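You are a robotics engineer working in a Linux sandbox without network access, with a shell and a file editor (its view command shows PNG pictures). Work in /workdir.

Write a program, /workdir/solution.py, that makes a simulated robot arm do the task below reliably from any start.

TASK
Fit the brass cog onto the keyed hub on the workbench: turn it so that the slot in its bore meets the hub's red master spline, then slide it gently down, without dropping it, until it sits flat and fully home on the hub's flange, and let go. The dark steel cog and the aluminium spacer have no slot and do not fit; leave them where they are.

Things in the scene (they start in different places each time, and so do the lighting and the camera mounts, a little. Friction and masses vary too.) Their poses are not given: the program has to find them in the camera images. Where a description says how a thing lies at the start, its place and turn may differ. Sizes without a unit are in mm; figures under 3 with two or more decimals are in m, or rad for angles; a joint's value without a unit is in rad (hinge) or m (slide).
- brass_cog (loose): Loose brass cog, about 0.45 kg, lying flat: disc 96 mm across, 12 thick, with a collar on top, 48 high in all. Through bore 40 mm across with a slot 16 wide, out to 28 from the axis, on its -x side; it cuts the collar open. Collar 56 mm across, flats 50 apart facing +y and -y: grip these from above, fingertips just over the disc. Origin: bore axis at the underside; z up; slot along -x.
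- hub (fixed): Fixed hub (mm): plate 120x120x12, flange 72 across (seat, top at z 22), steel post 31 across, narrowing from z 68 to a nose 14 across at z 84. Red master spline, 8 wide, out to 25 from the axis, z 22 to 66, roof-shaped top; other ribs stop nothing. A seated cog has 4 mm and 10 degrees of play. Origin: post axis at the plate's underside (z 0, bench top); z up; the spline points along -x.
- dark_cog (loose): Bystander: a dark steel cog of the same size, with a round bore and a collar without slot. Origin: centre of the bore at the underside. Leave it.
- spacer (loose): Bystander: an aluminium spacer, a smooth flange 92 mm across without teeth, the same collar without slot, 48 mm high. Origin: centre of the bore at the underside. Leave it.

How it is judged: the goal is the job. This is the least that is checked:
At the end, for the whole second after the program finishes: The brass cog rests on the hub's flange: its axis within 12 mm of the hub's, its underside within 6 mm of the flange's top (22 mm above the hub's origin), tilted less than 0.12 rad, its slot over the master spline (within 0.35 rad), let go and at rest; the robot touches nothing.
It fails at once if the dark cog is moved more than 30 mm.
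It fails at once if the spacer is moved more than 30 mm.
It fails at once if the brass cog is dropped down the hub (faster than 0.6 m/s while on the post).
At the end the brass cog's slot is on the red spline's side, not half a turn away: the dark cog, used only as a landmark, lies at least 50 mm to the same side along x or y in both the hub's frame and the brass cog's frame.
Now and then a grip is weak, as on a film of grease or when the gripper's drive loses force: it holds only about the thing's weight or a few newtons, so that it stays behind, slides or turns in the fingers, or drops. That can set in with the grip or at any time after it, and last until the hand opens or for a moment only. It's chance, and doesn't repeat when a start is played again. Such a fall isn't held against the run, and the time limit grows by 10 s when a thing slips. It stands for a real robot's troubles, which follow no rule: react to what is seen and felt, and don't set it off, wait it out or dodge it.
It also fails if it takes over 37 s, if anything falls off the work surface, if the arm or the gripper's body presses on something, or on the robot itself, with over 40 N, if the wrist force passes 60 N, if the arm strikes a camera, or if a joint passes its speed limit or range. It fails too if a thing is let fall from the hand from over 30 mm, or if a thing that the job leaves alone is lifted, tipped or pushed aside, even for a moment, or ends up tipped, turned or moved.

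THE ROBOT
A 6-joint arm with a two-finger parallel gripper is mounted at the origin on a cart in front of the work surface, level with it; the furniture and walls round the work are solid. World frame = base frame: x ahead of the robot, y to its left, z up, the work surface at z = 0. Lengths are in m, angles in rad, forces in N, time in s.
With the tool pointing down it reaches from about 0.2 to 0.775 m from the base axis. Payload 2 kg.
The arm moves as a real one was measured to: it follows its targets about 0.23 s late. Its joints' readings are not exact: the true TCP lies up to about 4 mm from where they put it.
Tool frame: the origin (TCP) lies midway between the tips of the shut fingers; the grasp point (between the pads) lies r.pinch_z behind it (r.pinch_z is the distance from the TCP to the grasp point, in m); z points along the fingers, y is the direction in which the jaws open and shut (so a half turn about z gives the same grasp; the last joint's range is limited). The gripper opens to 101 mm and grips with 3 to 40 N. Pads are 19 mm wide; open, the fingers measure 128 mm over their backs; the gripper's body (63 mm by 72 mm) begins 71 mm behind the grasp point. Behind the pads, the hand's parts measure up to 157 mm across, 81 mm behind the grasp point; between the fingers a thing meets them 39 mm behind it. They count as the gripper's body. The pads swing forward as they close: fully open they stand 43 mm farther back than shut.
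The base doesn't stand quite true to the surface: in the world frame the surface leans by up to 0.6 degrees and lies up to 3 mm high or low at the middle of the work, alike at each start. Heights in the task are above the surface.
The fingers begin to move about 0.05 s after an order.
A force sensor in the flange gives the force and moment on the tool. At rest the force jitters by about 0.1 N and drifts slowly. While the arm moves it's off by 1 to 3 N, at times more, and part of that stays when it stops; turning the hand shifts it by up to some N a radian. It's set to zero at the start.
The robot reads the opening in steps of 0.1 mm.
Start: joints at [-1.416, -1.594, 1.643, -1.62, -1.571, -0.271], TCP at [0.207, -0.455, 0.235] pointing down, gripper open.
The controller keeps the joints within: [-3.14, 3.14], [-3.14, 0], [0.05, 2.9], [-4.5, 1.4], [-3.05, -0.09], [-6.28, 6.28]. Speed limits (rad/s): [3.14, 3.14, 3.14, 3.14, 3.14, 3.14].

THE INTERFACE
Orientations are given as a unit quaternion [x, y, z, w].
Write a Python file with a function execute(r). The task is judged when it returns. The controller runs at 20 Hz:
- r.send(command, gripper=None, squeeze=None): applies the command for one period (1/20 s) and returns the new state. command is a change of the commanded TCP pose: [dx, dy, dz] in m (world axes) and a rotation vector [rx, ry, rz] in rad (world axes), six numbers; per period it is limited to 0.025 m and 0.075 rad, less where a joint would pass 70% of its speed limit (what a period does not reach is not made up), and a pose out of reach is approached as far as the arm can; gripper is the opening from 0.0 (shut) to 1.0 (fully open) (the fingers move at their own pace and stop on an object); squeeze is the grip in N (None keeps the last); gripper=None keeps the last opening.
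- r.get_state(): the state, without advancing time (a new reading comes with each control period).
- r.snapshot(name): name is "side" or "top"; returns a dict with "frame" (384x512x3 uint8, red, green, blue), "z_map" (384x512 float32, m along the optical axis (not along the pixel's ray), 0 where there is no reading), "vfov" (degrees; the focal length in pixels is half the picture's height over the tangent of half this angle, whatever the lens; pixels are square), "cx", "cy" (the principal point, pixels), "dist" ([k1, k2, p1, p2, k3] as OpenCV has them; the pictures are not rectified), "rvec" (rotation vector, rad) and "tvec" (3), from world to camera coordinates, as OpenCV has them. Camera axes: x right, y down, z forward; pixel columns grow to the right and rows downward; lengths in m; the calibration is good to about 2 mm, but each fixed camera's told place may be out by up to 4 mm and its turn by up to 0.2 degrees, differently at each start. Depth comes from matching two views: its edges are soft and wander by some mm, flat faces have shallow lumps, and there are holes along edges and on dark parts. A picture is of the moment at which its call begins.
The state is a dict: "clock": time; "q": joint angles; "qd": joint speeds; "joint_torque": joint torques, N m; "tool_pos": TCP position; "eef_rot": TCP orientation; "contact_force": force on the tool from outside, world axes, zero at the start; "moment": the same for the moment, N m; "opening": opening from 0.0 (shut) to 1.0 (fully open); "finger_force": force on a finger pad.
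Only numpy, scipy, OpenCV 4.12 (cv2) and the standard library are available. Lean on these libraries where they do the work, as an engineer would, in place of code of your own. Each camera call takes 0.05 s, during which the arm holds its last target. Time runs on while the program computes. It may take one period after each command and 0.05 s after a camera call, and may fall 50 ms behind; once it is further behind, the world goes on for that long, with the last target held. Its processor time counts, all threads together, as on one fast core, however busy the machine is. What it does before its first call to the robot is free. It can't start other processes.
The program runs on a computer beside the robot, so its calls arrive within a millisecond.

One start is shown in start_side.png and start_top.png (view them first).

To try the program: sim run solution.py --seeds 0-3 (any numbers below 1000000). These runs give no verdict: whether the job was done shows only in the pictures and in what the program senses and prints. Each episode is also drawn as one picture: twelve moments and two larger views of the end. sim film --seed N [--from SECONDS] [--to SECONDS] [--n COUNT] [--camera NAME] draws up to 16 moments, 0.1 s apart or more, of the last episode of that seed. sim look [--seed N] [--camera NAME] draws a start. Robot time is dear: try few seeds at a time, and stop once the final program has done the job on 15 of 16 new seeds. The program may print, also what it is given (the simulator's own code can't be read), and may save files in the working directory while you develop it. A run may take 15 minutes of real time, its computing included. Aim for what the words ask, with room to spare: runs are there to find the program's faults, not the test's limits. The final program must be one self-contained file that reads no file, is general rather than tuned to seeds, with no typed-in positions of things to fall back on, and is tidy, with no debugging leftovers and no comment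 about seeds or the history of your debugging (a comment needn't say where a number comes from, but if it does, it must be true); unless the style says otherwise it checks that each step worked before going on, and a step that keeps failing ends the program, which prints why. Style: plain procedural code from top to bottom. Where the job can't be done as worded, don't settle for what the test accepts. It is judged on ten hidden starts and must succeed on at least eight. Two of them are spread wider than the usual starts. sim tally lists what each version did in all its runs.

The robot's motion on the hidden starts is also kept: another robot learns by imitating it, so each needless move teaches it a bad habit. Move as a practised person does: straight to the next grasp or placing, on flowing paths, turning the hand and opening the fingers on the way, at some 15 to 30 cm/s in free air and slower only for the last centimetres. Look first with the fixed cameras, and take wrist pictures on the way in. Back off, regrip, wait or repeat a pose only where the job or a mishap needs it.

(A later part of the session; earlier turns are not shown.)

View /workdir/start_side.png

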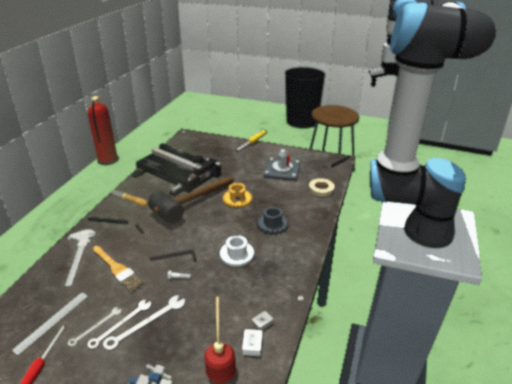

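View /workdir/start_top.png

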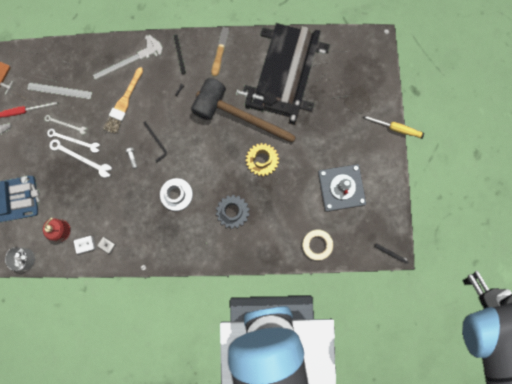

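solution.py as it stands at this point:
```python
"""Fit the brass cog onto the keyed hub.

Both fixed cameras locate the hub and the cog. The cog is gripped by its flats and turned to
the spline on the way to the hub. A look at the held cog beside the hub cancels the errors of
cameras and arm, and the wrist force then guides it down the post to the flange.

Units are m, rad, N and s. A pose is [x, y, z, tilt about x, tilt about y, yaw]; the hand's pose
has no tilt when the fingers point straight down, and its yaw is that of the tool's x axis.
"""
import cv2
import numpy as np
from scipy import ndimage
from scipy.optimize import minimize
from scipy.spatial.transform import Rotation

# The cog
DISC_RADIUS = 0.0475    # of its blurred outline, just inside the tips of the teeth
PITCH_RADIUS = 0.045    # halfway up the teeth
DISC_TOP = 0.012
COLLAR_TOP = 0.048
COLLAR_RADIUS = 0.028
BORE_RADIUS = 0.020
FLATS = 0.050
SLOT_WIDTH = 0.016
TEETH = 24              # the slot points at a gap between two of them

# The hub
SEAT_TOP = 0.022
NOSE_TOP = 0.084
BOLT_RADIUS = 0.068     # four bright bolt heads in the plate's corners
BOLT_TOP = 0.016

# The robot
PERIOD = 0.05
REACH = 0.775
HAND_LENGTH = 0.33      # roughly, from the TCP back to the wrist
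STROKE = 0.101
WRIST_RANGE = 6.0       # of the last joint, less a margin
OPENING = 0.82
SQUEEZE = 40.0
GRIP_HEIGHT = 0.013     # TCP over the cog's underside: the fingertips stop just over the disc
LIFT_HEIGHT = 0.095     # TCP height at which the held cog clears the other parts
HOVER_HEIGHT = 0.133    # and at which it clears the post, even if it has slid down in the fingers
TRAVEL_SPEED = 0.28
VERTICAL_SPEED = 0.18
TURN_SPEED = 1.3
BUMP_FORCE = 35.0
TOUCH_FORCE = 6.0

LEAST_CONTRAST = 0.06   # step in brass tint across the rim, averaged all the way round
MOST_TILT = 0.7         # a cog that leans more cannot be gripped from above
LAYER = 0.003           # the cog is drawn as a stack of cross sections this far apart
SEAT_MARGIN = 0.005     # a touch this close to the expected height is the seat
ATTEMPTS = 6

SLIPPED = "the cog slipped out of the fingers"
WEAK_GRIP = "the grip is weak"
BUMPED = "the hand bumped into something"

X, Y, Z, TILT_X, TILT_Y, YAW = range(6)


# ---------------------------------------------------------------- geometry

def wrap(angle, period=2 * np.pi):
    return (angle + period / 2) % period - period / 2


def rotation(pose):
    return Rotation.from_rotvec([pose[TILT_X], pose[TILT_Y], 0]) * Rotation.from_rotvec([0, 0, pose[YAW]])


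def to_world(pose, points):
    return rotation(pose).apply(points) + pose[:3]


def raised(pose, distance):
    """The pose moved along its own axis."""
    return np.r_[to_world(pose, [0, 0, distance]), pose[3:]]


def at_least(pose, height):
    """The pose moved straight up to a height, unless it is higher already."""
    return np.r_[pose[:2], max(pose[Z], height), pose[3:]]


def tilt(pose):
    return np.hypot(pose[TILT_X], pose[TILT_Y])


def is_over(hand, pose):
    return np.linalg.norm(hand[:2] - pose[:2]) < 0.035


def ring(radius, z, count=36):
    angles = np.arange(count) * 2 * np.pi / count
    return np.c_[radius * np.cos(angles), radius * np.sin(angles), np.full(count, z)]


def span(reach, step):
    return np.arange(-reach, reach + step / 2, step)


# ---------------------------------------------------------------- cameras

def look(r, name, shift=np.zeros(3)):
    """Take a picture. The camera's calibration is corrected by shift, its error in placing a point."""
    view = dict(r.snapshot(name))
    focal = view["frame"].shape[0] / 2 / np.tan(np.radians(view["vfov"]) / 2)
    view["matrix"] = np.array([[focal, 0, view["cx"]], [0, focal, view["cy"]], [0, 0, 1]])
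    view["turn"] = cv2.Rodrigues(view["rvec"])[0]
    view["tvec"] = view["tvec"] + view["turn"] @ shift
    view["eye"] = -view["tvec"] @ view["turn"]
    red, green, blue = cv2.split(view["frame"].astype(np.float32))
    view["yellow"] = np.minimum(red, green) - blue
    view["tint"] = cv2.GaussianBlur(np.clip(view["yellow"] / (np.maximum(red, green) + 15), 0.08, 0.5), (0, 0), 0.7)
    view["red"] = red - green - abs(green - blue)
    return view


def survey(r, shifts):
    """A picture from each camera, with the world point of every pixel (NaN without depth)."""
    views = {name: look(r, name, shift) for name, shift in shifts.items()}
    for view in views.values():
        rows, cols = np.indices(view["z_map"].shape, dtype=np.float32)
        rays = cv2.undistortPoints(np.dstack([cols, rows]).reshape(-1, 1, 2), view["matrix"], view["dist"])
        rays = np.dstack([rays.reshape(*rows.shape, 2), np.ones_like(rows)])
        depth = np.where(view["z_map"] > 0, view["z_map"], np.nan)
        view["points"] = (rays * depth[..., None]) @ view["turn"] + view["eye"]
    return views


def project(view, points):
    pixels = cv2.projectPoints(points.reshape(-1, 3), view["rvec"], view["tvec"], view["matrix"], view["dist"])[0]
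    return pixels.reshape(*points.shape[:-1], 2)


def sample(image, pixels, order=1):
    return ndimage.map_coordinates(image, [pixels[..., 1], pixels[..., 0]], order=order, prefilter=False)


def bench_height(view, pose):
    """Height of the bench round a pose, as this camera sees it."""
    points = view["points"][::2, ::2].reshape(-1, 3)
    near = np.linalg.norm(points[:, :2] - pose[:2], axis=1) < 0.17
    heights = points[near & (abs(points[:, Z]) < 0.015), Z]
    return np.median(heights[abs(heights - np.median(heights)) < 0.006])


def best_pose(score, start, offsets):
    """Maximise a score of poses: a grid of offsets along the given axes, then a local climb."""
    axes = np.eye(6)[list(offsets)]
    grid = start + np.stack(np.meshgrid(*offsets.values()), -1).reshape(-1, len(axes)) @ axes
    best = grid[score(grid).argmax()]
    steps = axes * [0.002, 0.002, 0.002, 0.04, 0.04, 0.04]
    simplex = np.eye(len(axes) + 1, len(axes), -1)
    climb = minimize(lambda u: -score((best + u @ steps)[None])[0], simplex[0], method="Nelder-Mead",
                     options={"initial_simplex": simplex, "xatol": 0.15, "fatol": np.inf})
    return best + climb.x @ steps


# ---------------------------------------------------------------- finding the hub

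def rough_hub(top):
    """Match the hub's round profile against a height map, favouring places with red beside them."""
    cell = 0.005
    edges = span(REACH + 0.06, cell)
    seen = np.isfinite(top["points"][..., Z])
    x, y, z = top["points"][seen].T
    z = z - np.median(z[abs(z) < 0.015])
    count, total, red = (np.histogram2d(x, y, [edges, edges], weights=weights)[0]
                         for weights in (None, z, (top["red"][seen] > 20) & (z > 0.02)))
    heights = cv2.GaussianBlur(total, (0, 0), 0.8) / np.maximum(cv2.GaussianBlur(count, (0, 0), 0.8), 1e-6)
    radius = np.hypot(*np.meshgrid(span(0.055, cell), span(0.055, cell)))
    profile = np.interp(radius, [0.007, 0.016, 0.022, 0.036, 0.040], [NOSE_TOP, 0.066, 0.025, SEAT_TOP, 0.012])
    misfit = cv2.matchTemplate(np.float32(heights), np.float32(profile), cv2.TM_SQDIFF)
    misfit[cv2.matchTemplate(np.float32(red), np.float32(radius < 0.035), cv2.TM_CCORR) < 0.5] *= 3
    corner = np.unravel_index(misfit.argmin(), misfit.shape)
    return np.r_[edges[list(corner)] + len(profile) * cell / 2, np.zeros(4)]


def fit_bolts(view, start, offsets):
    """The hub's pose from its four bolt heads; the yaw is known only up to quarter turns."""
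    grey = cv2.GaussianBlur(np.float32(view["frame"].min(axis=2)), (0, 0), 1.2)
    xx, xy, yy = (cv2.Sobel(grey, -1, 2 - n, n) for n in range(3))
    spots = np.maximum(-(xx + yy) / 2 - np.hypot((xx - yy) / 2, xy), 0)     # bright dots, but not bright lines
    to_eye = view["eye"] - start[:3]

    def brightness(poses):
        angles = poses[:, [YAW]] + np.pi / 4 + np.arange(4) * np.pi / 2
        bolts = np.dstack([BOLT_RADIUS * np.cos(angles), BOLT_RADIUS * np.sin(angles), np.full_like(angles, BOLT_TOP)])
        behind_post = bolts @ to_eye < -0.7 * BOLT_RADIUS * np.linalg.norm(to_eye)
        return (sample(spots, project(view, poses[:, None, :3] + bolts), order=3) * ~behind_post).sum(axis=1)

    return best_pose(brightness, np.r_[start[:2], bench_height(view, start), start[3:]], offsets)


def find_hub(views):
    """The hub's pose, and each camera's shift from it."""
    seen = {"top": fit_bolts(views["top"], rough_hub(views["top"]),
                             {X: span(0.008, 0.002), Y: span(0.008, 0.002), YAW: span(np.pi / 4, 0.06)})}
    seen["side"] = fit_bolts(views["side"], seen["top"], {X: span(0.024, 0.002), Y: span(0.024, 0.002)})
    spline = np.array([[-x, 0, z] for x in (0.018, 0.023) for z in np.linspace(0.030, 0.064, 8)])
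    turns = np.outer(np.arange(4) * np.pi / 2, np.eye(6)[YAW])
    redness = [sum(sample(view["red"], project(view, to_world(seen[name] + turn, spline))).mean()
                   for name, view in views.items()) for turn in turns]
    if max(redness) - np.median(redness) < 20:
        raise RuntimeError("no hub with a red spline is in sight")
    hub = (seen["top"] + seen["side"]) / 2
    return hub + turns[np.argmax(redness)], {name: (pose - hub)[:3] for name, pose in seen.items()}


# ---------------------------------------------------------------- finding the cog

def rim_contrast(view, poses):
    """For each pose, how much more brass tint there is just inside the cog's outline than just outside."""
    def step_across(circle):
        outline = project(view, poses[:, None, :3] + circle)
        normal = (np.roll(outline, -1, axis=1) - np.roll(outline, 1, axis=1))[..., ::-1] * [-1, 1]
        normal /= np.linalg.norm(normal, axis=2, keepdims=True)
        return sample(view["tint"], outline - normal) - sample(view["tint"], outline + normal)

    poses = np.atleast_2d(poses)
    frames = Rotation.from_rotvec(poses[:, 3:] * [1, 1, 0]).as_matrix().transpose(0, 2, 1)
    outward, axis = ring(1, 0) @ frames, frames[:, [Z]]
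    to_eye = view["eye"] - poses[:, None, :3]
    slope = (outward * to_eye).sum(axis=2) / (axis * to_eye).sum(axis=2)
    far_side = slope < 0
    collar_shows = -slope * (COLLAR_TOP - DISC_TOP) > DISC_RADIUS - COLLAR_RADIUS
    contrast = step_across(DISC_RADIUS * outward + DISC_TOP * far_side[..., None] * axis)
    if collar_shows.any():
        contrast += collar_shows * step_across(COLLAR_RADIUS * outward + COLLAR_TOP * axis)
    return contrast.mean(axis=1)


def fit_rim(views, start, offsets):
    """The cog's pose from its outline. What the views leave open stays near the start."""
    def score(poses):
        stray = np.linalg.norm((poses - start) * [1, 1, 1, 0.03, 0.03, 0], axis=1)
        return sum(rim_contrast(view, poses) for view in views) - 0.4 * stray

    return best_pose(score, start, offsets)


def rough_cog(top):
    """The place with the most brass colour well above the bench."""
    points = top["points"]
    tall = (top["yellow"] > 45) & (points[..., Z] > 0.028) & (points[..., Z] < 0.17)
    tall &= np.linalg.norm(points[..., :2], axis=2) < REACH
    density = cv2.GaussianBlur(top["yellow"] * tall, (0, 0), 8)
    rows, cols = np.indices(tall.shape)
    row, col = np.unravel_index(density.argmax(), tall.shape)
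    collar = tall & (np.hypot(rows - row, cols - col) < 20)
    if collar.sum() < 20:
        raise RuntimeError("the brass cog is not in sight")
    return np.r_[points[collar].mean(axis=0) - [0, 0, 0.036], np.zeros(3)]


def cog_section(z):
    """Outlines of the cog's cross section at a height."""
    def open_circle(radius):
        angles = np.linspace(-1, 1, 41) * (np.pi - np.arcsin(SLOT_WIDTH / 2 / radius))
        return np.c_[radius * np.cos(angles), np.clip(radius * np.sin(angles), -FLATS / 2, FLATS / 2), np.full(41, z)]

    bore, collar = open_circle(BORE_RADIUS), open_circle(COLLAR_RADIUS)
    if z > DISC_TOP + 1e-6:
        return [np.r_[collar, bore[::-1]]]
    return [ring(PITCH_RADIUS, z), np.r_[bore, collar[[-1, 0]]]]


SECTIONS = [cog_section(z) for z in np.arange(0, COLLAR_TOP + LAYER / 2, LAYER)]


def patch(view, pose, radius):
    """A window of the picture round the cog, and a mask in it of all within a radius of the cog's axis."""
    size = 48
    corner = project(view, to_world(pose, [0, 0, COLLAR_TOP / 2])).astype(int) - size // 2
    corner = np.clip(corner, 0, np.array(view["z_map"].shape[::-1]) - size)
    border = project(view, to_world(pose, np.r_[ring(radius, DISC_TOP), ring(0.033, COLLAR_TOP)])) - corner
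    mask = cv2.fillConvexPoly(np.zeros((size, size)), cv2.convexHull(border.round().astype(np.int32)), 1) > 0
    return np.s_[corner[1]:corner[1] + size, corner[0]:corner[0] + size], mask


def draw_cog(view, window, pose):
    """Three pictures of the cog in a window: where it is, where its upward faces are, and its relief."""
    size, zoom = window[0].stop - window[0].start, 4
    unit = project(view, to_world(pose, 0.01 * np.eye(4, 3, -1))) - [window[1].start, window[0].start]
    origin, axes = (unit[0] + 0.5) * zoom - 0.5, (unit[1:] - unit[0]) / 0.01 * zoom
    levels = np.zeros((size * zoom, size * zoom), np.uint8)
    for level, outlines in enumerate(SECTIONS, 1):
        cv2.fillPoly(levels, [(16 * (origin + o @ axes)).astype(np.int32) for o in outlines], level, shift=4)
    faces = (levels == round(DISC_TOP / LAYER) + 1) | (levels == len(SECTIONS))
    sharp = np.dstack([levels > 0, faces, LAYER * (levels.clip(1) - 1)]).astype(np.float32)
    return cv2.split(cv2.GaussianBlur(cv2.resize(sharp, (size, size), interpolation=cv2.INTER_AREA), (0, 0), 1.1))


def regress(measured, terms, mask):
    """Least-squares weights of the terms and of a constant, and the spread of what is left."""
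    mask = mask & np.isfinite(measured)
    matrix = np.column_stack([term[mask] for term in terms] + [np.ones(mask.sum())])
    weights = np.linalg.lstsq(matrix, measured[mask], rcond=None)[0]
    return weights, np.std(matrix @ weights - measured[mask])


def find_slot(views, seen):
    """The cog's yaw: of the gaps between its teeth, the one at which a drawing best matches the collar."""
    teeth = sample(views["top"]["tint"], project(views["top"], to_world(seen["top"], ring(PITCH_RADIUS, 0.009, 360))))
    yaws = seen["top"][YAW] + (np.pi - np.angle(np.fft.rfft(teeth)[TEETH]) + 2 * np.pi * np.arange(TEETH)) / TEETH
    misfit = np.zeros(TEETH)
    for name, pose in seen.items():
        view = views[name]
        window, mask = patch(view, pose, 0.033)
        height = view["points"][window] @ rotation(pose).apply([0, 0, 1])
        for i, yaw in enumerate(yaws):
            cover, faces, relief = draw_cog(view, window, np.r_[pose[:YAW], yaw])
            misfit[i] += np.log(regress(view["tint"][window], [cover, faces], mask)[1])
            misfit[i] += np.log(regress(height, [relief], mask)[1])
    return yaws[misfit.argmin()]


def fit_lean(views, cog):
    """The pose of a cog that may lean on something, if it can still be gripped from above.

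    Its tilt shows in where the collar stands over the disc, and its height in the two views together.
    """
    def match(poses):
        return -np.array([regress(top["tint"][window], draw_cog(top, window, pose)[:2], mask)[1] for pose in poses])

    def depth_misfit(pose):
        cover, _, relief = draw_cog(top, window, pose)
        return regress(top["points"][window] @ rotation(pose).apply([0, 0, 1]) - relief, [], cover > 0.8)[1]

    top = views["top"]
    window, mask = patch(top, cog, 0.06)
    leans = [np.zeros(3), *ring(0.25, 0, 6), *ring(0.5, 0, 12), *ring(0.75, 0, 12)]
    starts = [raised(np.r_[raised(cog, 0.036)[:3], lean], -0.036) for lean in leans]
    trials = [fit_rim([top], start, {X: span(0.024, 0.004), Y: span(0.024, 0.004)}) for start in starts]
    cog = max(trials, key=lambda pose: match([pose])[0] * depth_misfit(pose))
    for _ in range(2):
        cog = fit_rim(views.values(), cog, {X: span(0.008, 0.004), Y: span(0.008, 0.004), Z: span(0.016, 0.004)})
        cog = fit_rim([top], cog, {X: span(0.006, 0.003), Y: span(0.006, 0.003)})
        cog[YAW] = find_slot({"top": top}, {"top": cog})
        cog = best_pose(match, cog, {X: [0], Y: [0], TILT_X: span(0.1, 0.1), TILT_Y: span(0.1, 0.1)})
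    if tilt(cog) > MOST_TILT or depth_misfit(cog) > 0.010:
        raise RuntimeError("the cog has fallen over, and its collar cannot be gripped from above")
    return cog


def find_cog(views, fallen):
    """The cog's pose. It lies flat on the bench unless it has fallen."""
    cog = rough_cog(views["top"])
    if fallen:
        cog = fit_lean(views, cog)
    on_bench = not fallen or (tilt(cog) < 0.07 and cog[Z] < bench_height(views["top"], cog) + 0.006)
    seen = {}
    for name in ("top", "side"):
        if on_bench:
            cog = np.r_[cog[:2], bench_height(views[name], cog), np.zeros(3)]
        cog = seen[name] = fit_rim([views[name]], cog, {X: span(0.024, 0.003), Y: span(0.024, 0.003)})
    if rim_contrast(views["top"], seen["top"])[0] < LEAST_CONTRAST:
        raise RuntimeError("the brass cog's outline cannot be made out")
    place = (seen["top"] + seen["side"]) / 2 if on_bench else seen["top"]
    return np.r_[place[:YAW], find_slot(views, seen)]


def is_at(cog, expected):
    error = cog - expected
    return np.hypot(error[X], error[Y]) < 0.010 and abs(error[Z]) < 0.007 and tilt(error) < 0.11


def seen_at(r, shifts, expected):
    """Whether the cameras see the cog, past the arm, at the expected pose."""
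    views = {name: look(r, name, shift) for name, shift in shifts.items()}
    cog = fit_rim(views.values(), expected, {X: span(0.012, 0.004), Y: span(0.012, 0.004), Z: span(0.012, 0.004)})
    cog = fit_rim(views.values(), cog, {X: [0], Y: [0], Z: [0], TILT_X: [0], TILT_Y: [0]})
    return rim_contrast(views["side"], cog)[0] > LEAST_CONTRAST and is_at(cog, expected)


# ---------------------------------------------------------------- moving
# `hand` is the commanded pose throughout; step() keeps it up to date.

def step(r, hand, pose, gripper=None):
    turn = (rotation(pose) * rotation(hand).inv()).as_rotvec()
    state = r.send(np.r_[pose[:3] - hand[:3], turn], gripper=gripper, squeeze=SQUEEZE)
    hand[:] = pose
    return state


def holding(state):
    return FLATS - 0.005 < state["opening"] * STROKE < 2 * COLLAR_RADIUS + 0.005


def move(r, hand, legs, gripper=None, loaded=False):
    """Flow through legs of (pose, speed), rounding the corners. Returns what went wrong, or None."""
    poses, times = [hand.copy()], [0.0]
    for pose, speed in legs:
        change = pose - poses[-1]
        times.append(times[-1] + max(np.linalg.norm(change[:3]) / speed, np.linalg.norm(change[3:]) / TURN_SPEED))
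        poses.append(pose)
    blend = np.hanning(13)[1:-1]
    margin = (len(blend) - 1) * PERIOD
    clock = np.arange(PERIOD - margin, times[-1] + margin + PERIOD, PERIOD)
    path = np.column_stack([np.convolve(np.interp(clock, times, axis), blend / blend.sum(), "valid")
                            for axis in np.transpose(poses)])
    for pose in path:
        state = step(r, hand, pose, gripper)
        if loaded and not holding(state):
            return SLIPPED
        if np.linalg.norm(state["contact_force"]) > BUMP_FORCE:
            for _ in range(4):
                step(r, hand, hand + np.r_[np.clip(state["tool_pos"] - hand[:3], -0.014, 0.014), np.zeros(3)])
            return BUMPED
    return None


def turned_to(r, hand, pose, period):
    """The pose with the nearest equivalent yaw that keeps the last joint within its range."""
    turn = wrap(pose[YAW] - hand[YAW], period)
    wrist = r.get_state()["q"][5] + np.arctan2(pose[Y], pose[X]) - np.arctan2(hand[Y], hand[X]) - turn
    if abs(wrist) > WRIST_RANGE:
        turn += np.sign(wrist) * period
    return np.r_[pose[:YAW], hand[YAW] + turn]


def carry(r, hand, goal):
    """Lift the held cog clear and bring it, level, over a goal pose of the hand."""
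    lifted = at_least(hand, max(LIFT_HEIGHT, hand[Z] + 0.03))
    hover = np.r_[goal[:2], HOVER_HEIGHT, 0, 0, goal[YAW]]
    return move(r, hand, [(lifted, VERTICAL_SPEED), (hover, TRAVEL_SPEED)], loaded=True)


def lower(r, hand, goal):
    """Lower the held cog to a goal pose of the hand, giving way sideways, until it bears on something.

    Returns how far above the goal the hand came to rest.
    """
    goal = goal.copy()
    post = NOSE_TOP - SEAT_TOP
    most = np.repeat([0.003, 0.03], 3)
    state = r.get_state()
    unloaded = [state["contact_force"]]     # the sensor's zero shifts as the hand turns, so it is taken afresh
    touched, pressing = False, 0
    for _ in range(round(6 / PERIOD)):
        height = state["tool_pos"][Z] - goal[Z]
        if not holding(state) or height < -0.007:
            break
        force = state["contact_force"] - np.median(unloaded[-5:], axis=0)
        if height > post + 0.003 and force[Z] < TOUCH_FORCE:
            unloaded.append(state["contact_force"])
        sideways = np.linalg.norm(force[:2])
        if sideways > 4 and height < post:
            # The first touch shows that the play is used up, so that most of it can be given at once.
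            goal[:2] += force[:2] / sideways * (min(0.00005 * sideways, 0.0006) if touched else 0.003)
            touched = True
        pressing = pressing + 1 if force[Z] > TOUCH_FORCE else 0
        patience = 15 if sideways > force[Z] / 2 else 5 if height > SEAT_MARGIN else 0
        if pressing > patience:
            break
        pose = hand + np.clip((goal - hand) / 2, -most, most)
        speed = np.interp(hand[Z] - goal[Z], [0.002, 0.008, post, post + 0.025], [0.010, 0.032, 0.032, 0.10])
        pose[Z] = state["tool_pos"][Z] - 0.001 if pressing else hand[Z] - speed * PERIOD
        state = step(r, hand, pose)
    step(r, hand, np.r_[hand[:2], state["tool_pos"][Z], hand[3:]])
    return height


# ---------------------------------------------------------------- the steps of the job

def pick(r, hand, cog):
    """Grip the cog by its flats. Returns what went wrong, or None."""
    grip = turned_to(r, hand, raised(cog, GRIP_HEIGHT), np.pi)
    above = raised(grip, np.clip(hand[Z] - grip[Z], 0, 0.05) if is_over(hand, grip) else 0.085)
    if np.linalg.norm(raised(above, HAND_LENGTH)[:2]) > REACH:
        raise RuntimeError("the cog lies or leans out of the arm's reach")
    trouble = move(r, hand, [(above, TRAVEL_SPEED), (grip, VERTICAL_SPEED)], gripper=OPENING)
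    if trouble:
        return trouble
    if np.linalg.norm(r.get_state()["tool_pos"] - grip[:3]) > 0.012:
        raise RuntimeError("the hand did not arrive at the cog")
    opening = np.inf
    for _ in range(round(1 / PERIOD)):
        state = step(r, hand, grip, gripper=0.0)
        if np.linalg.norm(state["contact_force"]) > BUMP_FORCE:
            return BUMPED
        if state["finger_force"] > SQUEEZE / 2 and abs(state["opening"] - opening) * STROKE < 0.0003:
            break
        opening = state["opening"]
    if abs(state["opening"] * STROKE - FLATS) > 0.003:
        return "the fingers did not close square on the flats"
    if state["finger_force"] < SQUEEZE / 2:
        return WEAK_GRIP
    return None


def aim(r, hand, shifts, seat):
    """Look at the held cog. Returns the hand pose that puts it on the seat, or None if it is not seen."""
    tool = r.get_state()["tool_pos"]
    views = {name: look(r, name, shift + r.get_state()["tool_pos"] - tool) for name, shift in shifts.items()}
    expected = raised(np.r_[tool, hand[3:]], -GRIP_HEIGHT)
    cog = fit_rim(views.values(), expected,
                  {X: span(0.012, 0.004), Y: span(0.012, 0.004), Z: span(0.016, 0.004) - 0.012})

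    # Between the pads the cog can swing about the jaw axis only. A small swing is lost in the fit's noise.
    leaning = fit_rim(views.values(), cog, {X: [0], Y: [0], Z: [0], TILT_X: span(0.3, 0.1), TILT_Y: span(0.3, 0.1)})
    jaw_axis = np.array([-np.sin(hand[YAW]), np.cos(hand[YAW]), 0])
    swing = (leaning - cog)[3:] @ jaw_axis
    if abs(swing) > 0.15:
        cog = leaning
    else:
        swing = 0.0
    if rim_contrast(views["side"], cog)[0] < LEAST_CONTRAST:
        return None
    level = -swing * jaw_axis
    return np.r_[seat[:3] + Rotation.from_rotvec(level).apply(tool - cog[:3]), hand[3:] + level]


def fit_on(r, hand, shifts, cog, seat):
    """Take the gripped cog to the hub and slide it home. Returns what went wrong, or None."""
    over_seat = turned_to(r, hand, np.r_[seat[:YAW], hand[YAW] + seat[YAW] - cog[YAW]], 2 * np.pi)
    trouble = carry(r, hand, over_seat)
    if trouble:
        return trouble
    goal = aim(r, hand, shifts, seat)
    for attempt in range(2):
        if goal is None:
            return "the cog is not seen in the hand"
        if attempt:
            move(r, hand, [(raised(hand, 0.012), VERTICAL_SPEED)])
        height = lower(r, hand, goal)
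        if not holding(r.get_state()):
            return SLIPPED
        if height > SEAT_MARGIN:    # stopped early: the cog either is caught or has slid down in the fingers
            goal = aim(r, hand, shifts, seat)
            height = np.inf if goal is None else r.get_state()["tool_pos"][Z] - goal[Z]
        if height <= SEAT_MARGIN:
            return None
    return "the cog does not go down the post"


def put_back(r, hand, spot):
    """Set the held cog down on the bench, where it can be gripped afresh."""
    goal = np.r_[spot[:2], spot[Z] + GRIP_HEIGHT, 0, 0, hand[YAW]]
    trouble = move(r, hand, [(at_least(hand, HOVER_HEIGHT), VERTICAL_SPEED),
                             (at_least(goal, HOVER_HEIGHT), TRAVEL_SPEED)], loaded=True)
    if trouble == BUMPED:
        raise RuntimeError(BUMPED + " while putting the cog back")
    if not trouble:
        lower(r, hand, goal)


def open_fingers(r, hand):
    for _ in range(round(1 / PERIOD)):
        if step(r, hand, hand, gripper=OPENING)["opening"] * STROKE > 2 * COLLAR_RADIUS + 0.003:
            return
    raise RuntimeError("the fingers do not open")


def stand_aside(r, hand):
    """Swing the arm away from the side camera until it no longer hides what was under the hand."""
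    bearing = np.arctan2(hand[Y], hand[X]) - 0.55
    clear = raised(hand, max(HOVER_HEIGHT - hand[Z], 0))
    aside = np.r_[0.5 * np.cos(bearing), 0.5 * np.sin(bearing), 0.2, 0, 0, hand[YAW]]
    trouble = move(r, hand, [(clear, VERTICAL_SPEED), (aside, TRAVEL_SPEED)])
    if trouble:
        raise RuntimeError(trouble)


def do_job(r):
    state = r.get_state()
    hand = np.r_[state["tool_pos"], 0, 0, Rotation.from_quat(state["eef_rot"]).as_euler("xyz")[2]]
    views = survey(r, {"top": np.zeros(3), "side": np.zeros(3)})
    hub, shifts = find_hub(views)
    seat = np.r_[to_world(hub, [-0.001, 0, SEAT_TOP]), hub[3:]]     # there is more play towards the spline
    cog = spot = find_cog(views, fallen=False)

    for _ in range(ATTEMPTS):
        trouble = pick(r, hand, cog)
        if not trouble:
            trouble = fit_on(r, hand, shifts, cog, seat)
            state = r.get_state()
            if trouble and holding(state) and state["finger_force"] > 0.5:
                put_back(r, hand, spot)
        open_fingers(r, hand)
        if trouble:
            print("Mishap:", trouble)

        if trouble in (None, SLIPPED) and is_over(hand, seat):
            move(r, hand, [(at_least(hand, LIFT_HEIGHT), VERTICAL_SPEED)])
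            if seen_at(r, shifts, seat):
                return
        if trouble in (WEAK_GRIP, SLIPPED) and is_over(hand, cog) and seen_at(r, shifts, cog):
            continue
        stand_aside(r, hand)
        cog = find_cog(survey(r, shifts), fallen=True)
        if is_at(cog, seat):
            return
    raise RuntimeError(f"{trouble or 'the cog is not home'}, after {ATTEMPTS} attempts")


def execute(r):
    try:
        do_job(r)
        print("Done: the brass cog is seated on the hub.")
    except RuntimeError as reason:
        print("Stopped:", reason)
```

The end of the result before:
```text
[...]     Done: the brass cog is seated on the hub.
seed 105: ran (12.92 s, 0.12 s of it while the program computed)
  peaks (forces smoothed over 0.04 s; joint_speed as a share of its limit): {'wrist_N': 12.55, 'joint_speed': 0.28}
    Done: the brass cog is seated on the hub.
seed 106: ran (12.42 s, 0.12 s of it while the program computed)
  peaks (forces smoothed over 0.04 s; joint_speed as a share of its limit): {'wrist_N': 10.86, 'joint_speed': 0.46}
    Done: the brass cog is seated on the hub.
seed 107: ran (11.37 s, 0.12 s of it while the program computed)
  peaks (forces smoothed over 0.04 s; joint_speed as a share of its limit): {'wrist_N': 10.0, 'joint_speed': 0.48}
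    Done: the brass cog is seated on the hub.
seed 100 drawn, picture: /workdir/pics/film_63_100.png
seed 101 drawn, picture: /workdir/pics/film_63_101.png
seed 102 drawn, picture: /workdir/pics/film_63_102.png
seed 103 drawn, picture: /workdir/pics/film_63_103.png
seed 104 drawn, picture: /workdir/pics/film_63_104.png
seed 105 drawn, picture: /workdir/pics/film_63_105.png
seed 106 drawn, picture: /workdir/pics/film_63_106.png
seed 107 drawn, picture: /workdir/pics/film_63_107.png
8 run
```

```bash
cd /workdir; sed -i 's/- grip\[:3\]) > 0.012:/- grip[:3]) > 0.018:     # it normally still lags by up to 10 mm/' solution.py; awk 'length>120' solution.py; sed -n '/^def fit_lean/,/^def is_at/p;/the steps of the job/,$p' solution.py; python3 -m pyflakes solution.py 2>&1 | head -3
```

View /workdir/pics/film_63_101.png

```text
def fit_lean(views, cog):
    """The pose of a cog that may lean on something, if it can still be gripped from above.

    Its tilt shows in where the collar stands over the disc, and its height in the two views together.
    """
    def match(poses):
        return -np.array([regress(top["tint"][window], draw_cog(top, window, pose)[:2], mask)[1] for pose in poses])

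    def depth_misfit(pose):
        cover, _, relief = draw_cog(top, window, pose)
        return regress(top["points"][window] @ rotation(pose).apply([0, 0, 1]) - relief, [], cover > 0.8)[1]

    top = views["top"]
    window, mask = patch(top, cog, 0.06)
    leans = [np.zeros(3), *ring(0.25, 0, 6), *ring(0.5, 0, 12), *ring(0.75, 0, 12)]
    starts = [raised(np.r_[raised(cog, 0.036)[:3], lean], -0.036) for lean in leans]
    trials = [fit_rim([top], start, {X: span(0.024, 0.004), Y: span(0.024, 0.004)}) for start in starts]
    cog = max(trials, key=lambda pose: match([pose])[0] * depth_misfit(pose))
    for _ in range(2):
        cog = fit_rim(views.values(), cog, {X: span(0.008, 0.004), Y: span(0.008, 0.004), Z: span(0.016, 0.004)})
        cog = fit_rim([top], cog, {X: span(0.006, 0.003), Y: span(0.006, 0.003)})
        cog[YAW] = find_slot({"top": top}, {"top": cog})
        cog = best_pose(match, cog, {X: [0], Y: [0], TILT_X: span(0.1, 0.1), TILT_Y: span(0.1, 0.1)})
    if tilt(cog) > MOST_TILT or depth_misfit(cog) > 0.010:
        raise RuntimeError("the cog has fallen over, and its collar cannot be gripped from above")
    return cog


def find_cog(views, fallen):
    """The cog's pose. It lies flat on the bench unless it has fallen."""
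    cog = rough_cog(views["top"])
    if fallen:
        cog = fit_lean(views, cog)
    on_bench = not fallen or (tilt(cog) < 0.07 and cog[Z] < bench_height(views["top"], cog) + 0.006)
    seen = {}
    for name in ("top", "side"):
        if on_bench:
            cog = np.r_[cog[:2], bench_height(views[name], cog), np.zeros(3)]
        cog = seen[name] = fit_rim([views[name]], cog, {X: span(0.024, 0.003), Y: span(0.024, 0.003)})
    if rim_contrast(views["top"], seen["top"])[0] < LEAST_CONTRAST:
        raise RuntimeError("the brass cog's outline cannot be made out")
    place = (seen["top"] + seen["side"]) / 2 if on_bench else seen["top"]
    return np.r_[place[:YAW], find_slot(views, seen)]


def is_at(cog, expected):
# ---------------------------------------------------------------- the steps of the job

def pick(r, hand, cog):
    """Grip the cog by its flats. Returns what went wrong, or None."""
    grip = turned_to(r, hand, raised(cog, GRIP_HEIGHT), np.pi)
    above = raised(grip, np.clip(hand[Z] - grip[Z], 0, 0.05) if is_over(hand, grip) else 0.085)
    if np.linalg.norm(raised(above, HAND_LENGTH)[:2]) > REACH:
        raise RuntimeError("the cog lies or leans out of the arm's reach")
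    trouble = move(r, hand, [(above, TRAVEL_SPEED), (grip, VERTICAL_SPEED)], gripper=OPENING)
    if trouble:
        return trouble
    if np.linalg.norm(r.get_state()["tool_pos"] - grip[:3]) > 0.018:     # it normally still lags by up to 10 mm
        raise RuntimeError("the hand did not arrive at the cog")
    opening = np.inf
    for _ in range(round(1 / PERIOD)):
        state = step(r, hand, grip, gripper=0.0)
        if np.linalg.norm(state["contact_force"]) > BUMP_FORCE:
            return BUMPED
        if state["finger_force"] > SQUEEZE / 2 and abs(state["opening"] - opening) * STROKE < 0.0003:
            break
        opening = state["opening"]
    if abs(state["opening"] * STROKE - FLATS) > 0.003:
        return "the fingers did not close square on the flats"
    if state["finger_force"] < SQUEEZE / 2:
        return WEAK_GRIP
    return None


def aim(r, hand, shifts, seat):
    """Look at the held cog. Returns the hand pose that puts it on the seat, or None if it is not seen."""
    tool = r.get_state()["tool_pos"]
    views = {name: look(r, name, shift + r.get_state()["tool_pos"] - tool) for name, shift in shifts.items()}
    expected = raised(np.r_[tool, hand[3:]], -GRIP_HEIGHT)
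    cog = fit_rim(views.values(), expected,
                  {X: span(0.012, 0.004), Y: span(0.012, 0.004), Z: span(0.016, 0.004) - 0.012})

    # Between the pads the cog can swing about the jaw axis only. A small swing is lost in the fit's noise.
    leaning = fit_rim(views.values(), cog, {X: [0], Y: [0], Z: [0], TILT_X: span(0.3, 0.1), TILT_Y: span(0.3, 0.1)})
    jaw_axis = np.array([-np.sin(hand[YAW]), np.cos(hand[YAW]), 0])
    swing = (leaning - cog)[3:] @ jaw_axis
    if abs(swing) > 0.15:
        cog = leaning
    else:
        swing = 0.0
    if rim_contrast(views["side"], cog)[0] < LEAST_CONTRAST:
        return None
    level = -swing * jaw_axis
    return np.r_[seat[:3] + Rotation.from_rotvec(level).apply(tool - cog[:3]), hand[3:] + level]


def fit_on(r, hand, shifts, cog, seat):
    """Take the gripped cog to the hub and slide it home. Returns what went wrong, or None."""
    over_seat = turned_to(r, hand, np.r_[seat[:YAW], hand[YAW] + seat[YAW] - cog[YAW]], 2 * np.pi)
    trouble = carry(r, hand, over_seat)
    if trouble:
        return trouble
    goal = aim(r, hand, shifts, seat)
    for attempt in range(2):
        if goal is None:
            return "the cog is not seen in the hand"
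        if attempt:
            move(r, hand, [(raised(hand, 0.012), VERTICAL_SPEED)])
        height = lower(r, hand, goal)
        if not holding(r.get_state()):
            return SLIPPED
        if height > SEAT_MARGIN:    # stopped early: the cog either is caught or has slid down in the fingers
            goal = aim(r, hand, shifts, seat)
            height = np.inf if goal is None else r.get_state()["tool_pos"][Z] - goal[Z]
        if height <= SEAT_MARGIN:
            return None
    return "the cog does not go down the post"


def put_back(r, hand, spot):
    """Set the held cog down on the bench, where it can be gripped afresh."""
    goal = np.r_[spot[:2], spot[Z] + GRIP_HEIGHT, 0, 0, hand[YAW]]
    trouble = move(r, hand, [(at_least(hand, HOVER_HEIGHT), VERTICAL_SPEED),
                             (at_least(goal, HOVER_HEIGHT), TRAVEL_SPEED)], loaded=True)
    if trouble == BUMPED:
        raise RuntimeError(BUMPED + " while putting the cog back")
    if not trouble:
        lower(r, hand, goal)


def open_fingers(r, hand):
    for _ in range(round(1 / PERIOD)):
        if step(r, hand, hand, gripper=OPENING)["opening"] * STROKE > 2 * COLLAR_RADIUS + 0.003:
            return
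    raise RuntimeError("the fingers do not open")


def stand_aside(r, hand):
    """Swing the arm away from the side camera until it no longer hides what was under the hand."""
    bearing = np.arctan2(hand[Y], hand[X]) - 0.55
    clear = raised(hand, max(HOVER_HEIGHT - hand[Z], 0))
    aside = np.r_[0.5 * np.cos(bearing), 0.5 * np.sin(bearing), 0.2, 0, 0, hand[YAW]]
    trouble = move(r, hand, [(clear, VERTICAL_SPEED), (aside, TRAVEL_SPEED)])
    if trouble:
        raise RuntimeError(trouble)


def do_job(r):
    state = r.get_state()
    hand = np.r_[state["tool_pos"], 0, 0, Rotation.from_quat(state["eef_rot"]).as_euler("xyz")[2]]
    views = survey(r, {"top": np.zeros(3), "side": np.zeros(3)})
    hub, shifts = find_hub(views)
    seat = np.r_[to_world(hub, [-0.001, 0, SEAT_TOP]), hub[3:]]     # there is more play towards the spline
    cog = spot = find_cog(views, fallen=False)

    for _ in range(ATTEMPTS):
        trouble = pick(r, hand, cog)
        if not trouble:
            trouble = fit_on(r, hand, shifts, cog, seat)
            state = r.get_state()
            if trouble and holding(state) and state["finger_force"] > 0.5:
                put_back(r, hand, spot)
        open_fingers(r, hand)
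        if trouble:
            print("Mishap:", trouble)

        if trouble in (None, SLIPPED) and is_over(hand, seat):
            move(r, hand, [(at_least(hand, LIFT_HEIGHT), VERTICAL_SPEED)])
            if seen_at(r, shifts, seat):
                return
        if trouble in (WEAK_GRIP, SLIPPED) and is_over(hand, cog) and seen_at(r, shifts, cog):
            continue
        stand_aside(r, hand)
        cog = find_cog(survey(r, shifts), fallen=True)
        if is_at(cog, seat):
            return
    raise RuntimeError(f"{trouble or 'the cog is not home'}, after {ATTEMPTS} attempts")


def execute(r):
    try:
        do_job(r)
        print("Done: the brass cog is seated on the hub.")
    except RuntimeError as reason:
        print("Stopped:", reason)
```

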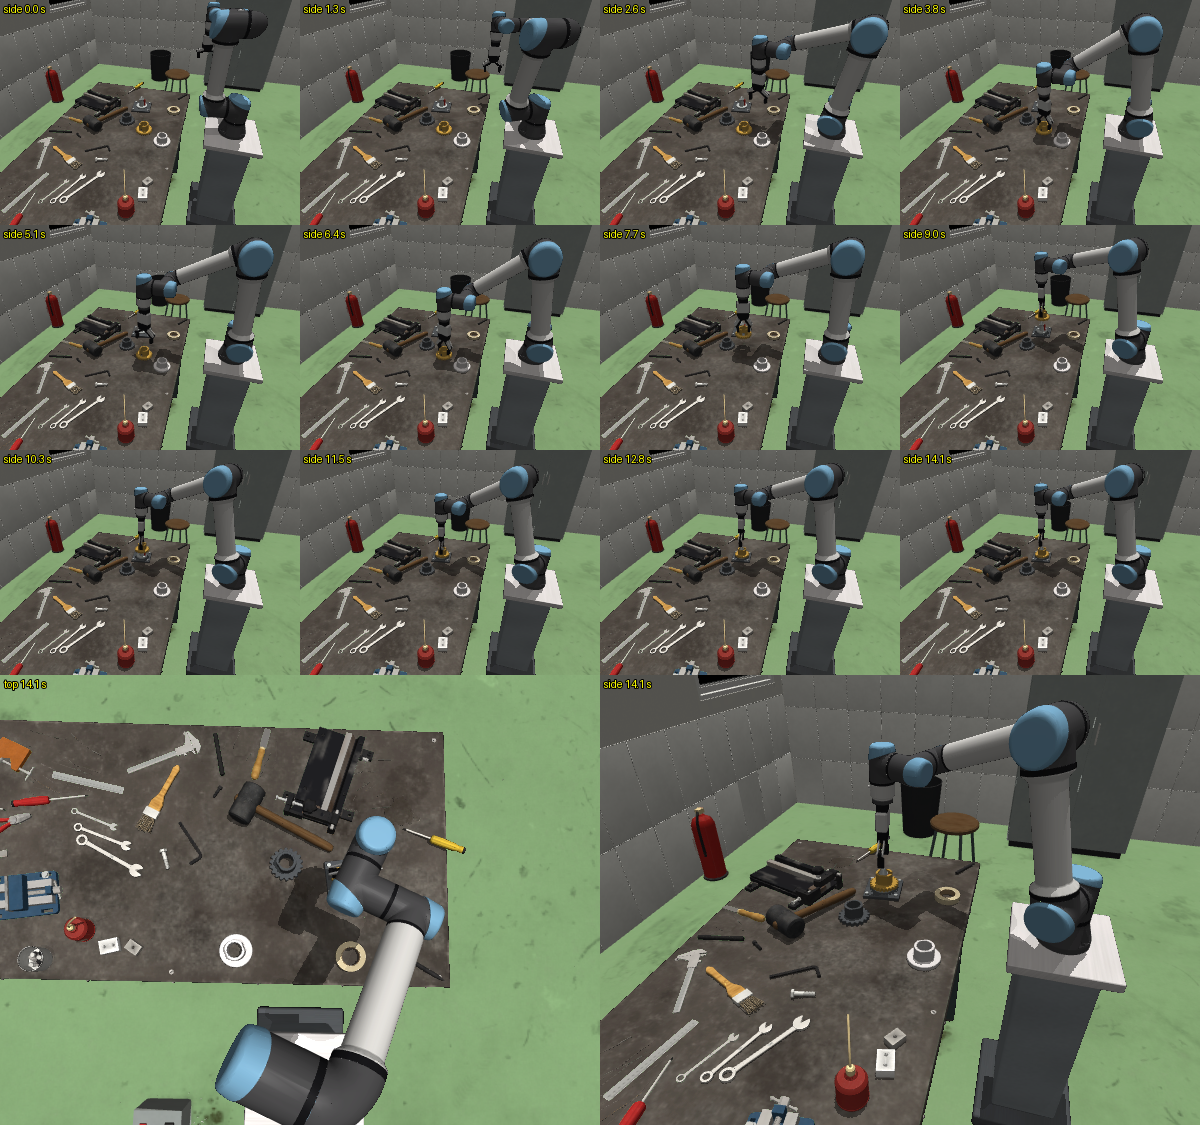

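```bash
cd /workdir; python3 - <<'E'
s=open('solution.py').read()
s=s.replace("def do_job(r):\n",'def do_job(r):\n    """Returns once the cog is seen on its seat; raises RuntimeError with the reason if it cannot be done."""\n')
open('solution.py','w').write(s)
E
sim run solution.py --seeds 200-207 | grep -v 'printed\|drawn'; sim run solution.py --seeds 208-215 | grep -v 'printed\|drawn'; sim tally | tail -14
python3 - <<'E'
import cv2,glob,numpy as np,pl
ims=[]
for s in range(200,216):
    im=cv2.imread(glob.glob('pics/film_*_%d.png'%s)[0])[675:,600:][140:300,200:380];im=cv2.resize(im,None,fx=2.5,fy=2.5,interpolation=cv2.INTER_CUBIC);cv2.putText(im,str(s),(5,20),0,.7,(0,255,255),2);ims.append(im)
pl.grid(ims,4)
E
```

View /workdir/o.png

```text
seed 200: ran (12.77 s, 0.12 s of it while the program computed)
  peaks (forces smoothed over 0.04 s; joint_speed as a share of its limit): {'wrist_N': 13.02, 'joint_speed': 0.33}
    Done: the brass cog is seated on the hub.
seed 201: ran (12.13 s, 0.13 s of it while the program computed)
  peaks (forces smoothed over 0.04 s; joint_speed as a share of its limit): {'wrist_N': 13.78, 'joint_speed': 0.36}
    Done: the brass cog is seated on the hub.
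seed 202: ran (12.14 s, 0.14 s of it while the program computed)
  peaks (forces smoothed over 0.04 s; joint_speed as a share of its limit): {'wrist_N': 11.28, 'joint_speed': 0.37}
    Done: the brass cog is seated on the hub.
seed 203: ran (12.87 s, 0.12 s of it while the program computed)
  peaks (forces smoothed over 0.04 s; joint_speed as a share of its limit): {'wrist_N': 13.01, 'joint_speed': 0.31}
    Done: the brass cog is seated on the hub.
seed 204: ran (12.47 s, 0.07 s of it while the program computed)
  peaks (forces smoothed over 0.04 s; joint_speed as a share of its limit): {'wrist_N': 14.94, 'joint_speed': 0.35}
    Done: the brass cog is seated on the hub.
seed 205: ran (10.97 s, 0.12 s of it while the program computed)
  peaks (forces smoothed over 0.04 s; joint_speed as a share of its limit): {'wrist_N': 17.78, 'joint_speed': 0.51}
    Done: the brass cog is seated on the hub.
seed 206: ran (10.42 s, 0.12 s of it while the program computed)
  peaks (forces smoothed over 0.04 s; joint_speed as a share of its limit): {'wrist_N': 14.16, 'joint_speed': 0.43}
    Done: the brass cog is seated on the hub.
seed 207: ran (11.65 s, 0.1 s of it while the program computed)
  peaks (forces smoothed over 0.04 s; joint_speed as a share of its limit): {'wrist_N': 13.57, 'joint_speed': 0.32}
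    Done: the brass cog is seated on the hub.
8 run
seed 208: ran (12.28 s, 0.13 s of it while the program computed)
  peaks (forces smoothed over 0.04 s; joint_speed as a share of its limit): {'wrist_N': 13.4, 'joint_speed': 0.31}
    Done: the brass cog is seated on the hub.
seed 209: ran (11.32 s, 0.12 s of it while the program computed)
  peaks (forces smoothed over 0.04 s; joint_speed as a share of its limit): {'wrist_N': 14.49, 'joint_speed': 0.38}
    Done: the brass cog is seated on the hub.
seed 210: ran (12.98 s, 0.13 s of it while the program computed)
  peaks (forces smoothed over 0.04 s; joint_speed as a share of its limit): {'wrist_N': 11.89, 'joint_speed': 0.45}
    Done: the brass cog is seated on the hub.
seed 211: ran (11.08 s, 0.13 s of it while the program computed)
  peaks (forces smoothed over 0.04 s; joint_speed as a share of its limit): {'wrist_N': 20.78, 'joint_speed': 0.32}
    Done: the brass cog is seated on the hub.
seed 212: ran (11.79 s, 0.09 s of it while the program computed)
  peaks (forces smoothed over 0.04 s; joint_speed as a share of its limit): {'wrist_N': 12.01, 'joint_speed': 0.56}
    Done: the brass cog is seated on the hub.
seed 213: ran (12.07 s, 0.12 s of it while the program computed)
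  peaks (forces smoothed over 0.04 s; joint_speed as a share of its limit): {'wrist_N': 10.09, 'joint_speed': 0.28}
    Done: the brass cog is seated on the hub.
seed 214: ran (12.07 s, 0.12 s of it while the program computed)
  peaks (forces smoothed over 0.04 s; joint_speed as a share of its limit): {'wrist_N': 13.29, 'joint_speed': 0.44}
    Done: the brass cog is seated on the hub.
seed 215: ran (12.78 s, 0.13 s of it while the program computed)
  peaks (forces smoothed over 0.04 s; joint_speed as a share of its limit): {'wrist_N': 14.21, 'joint_speed': 0.58}
    Done: the brass cog is seated on the hub.
8 run
versions 1-8: 25 runs
version 9, dev.py: 4 runs, on seeds 18-21; peak wrist force 13 N, highest fall 65 mm, largest shift of a thing to be left alone 0 mm
version 10, dev.py: 12 runs, on seeds 22-33; peak wrist force 16 N, highest fall 0 mm, largest shift of a thing to be left alone 0 mm
version 11, dev.py: 1 runs, on seeds 15; peak wrist force 11 N, highest fall 75 mm, largest shift of a thing to be left alone 0 mm
version 12, dev.py: 3 runs, on seeds 27-29; peak wrist force 15 N, highest fall 0 mm, largest shift of a thing to be left alone 0 mm
version 13, dev.py: 1 runs, on seeds 26; peak wrist force 22 N, highest fall 0 mm, largest shift of a thing to be left alone 0 mm
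version 14, dev.py: 2 runs, on seeds 24-25; peak wrist force 16 N, highest fall 2 mm, largest shift of a thing to be left alone 0 mm
version 15, dev.py: 2 runs, on seeds 30-31; peak wrist force 15 N, highest fall 27 mm, largest shift of a thing to be left alone 0 mm
version 16, dev.py: 2 runs, on seeds 31-32; peak wrist force 11 N, highest fall 6 mm, largest shift of a thing to be left alone 0 mm
version 17, dev.py: 2 runs, on seeds 31-32; peak wrist force 61 N, highest fall 5 mm, largest shift of a thing to be left alone 0 mm
version 18, dev.py: 1 runs, on seeds 32; peak wrist force 11 N, highest fall 7 mm, largest shift of a thing to be left alone 0 mm
version 19, solution.py: 8 runs, on seeds 100-107; peak wrist force 17 N, highest fall 0 mm, largest shift of a thing to be left alone 0 mm
version 20, solution.py as it stands: 16 runs, on seeds 200-215; peak wrist force 21 N, highest fall 0 mm, largest shift of a thing to be left alone 0 mm
```

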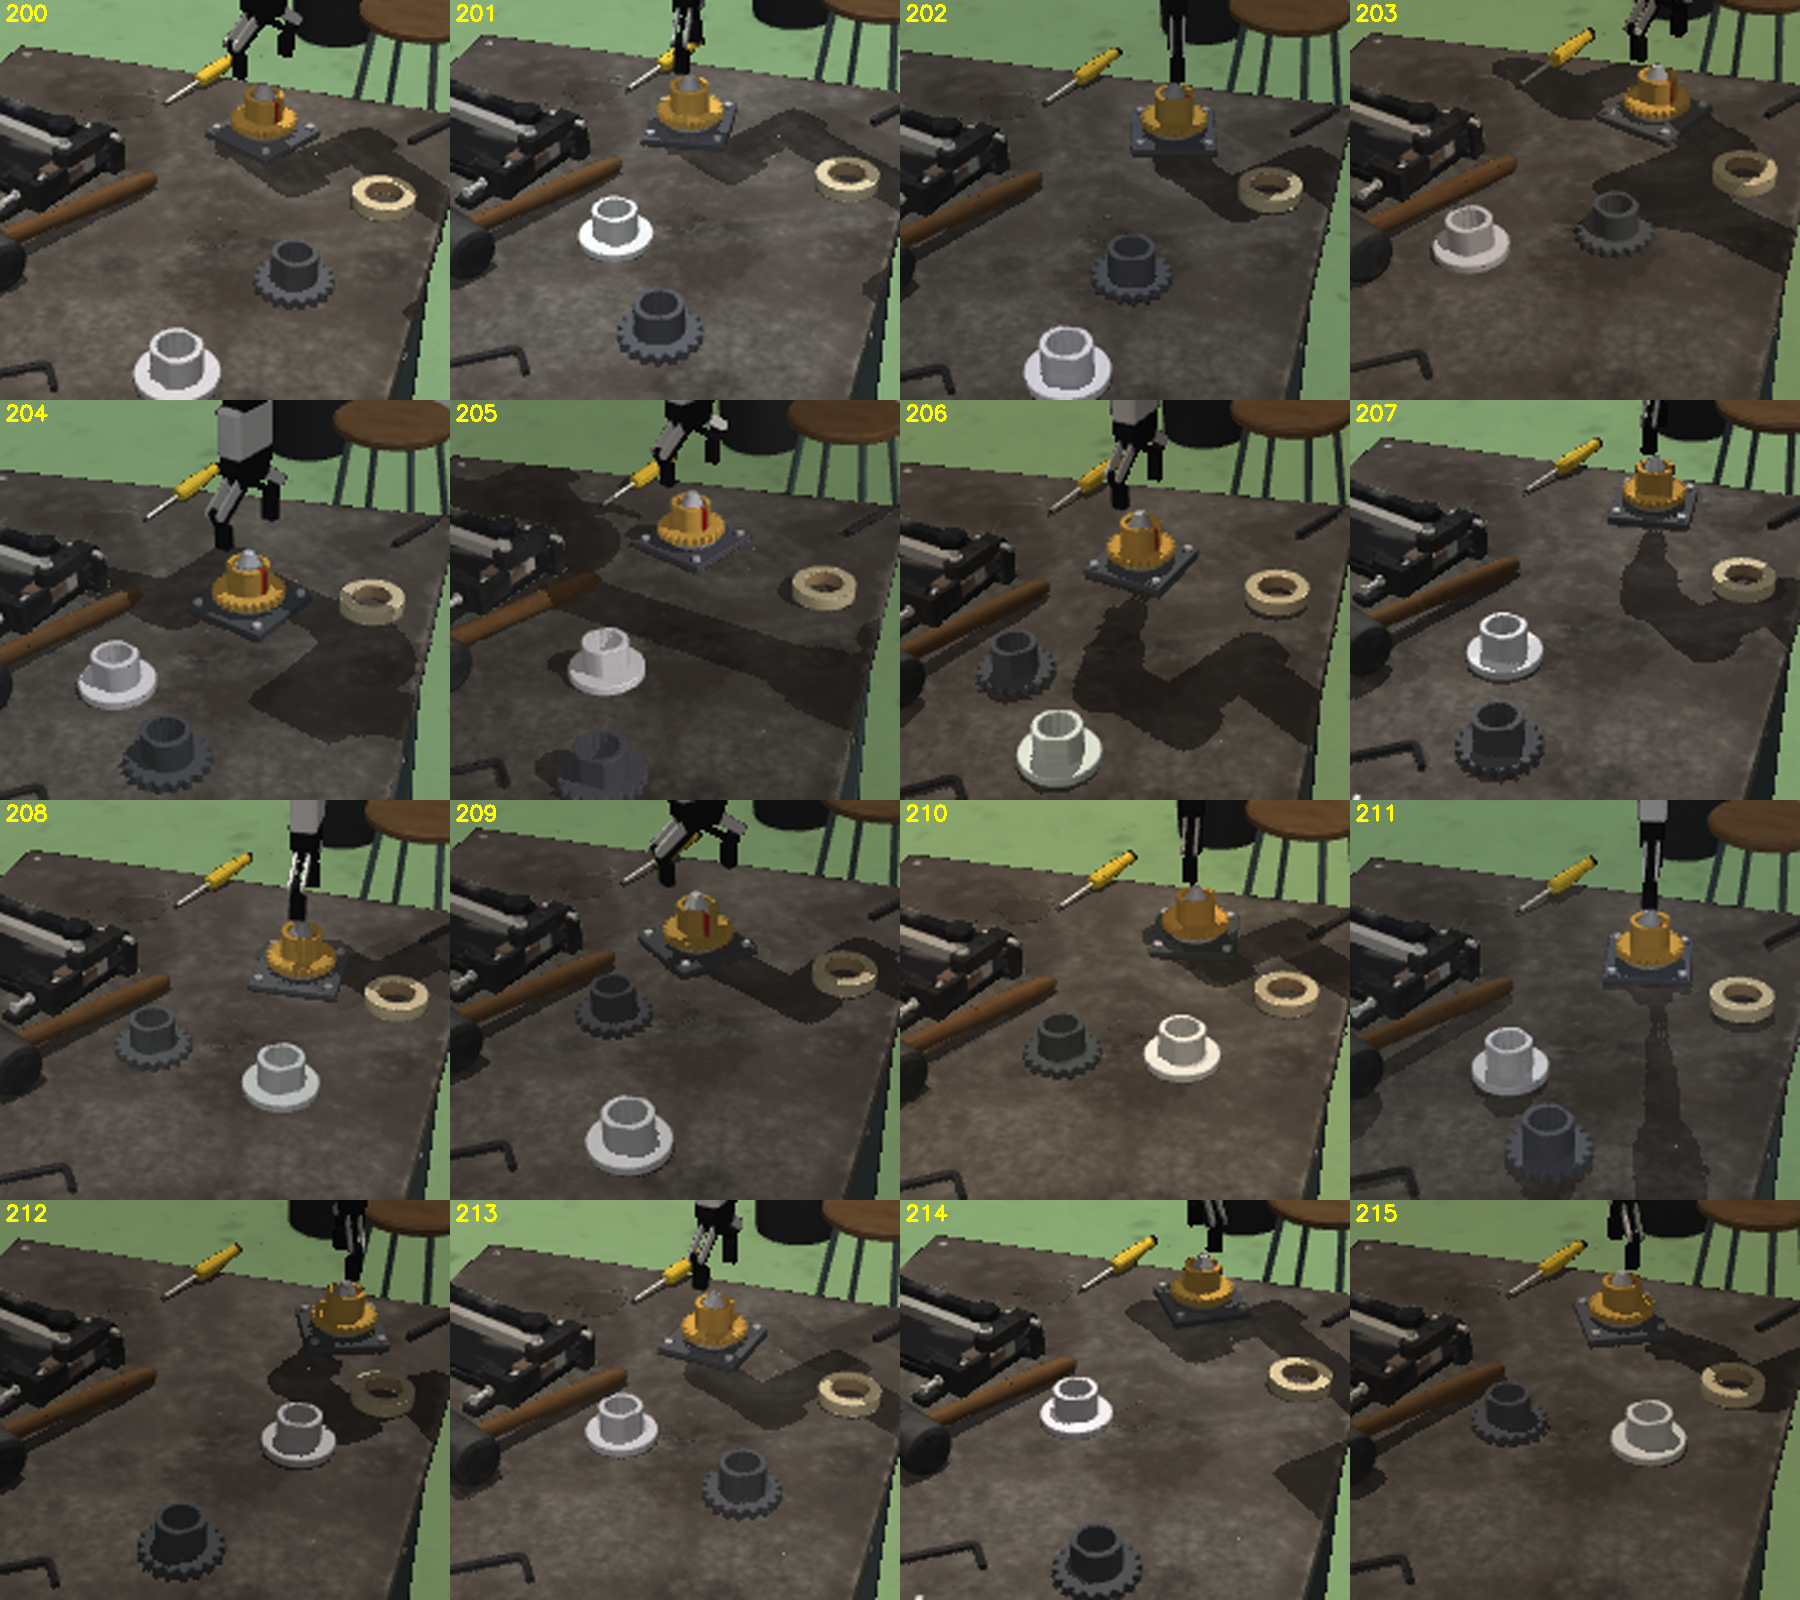

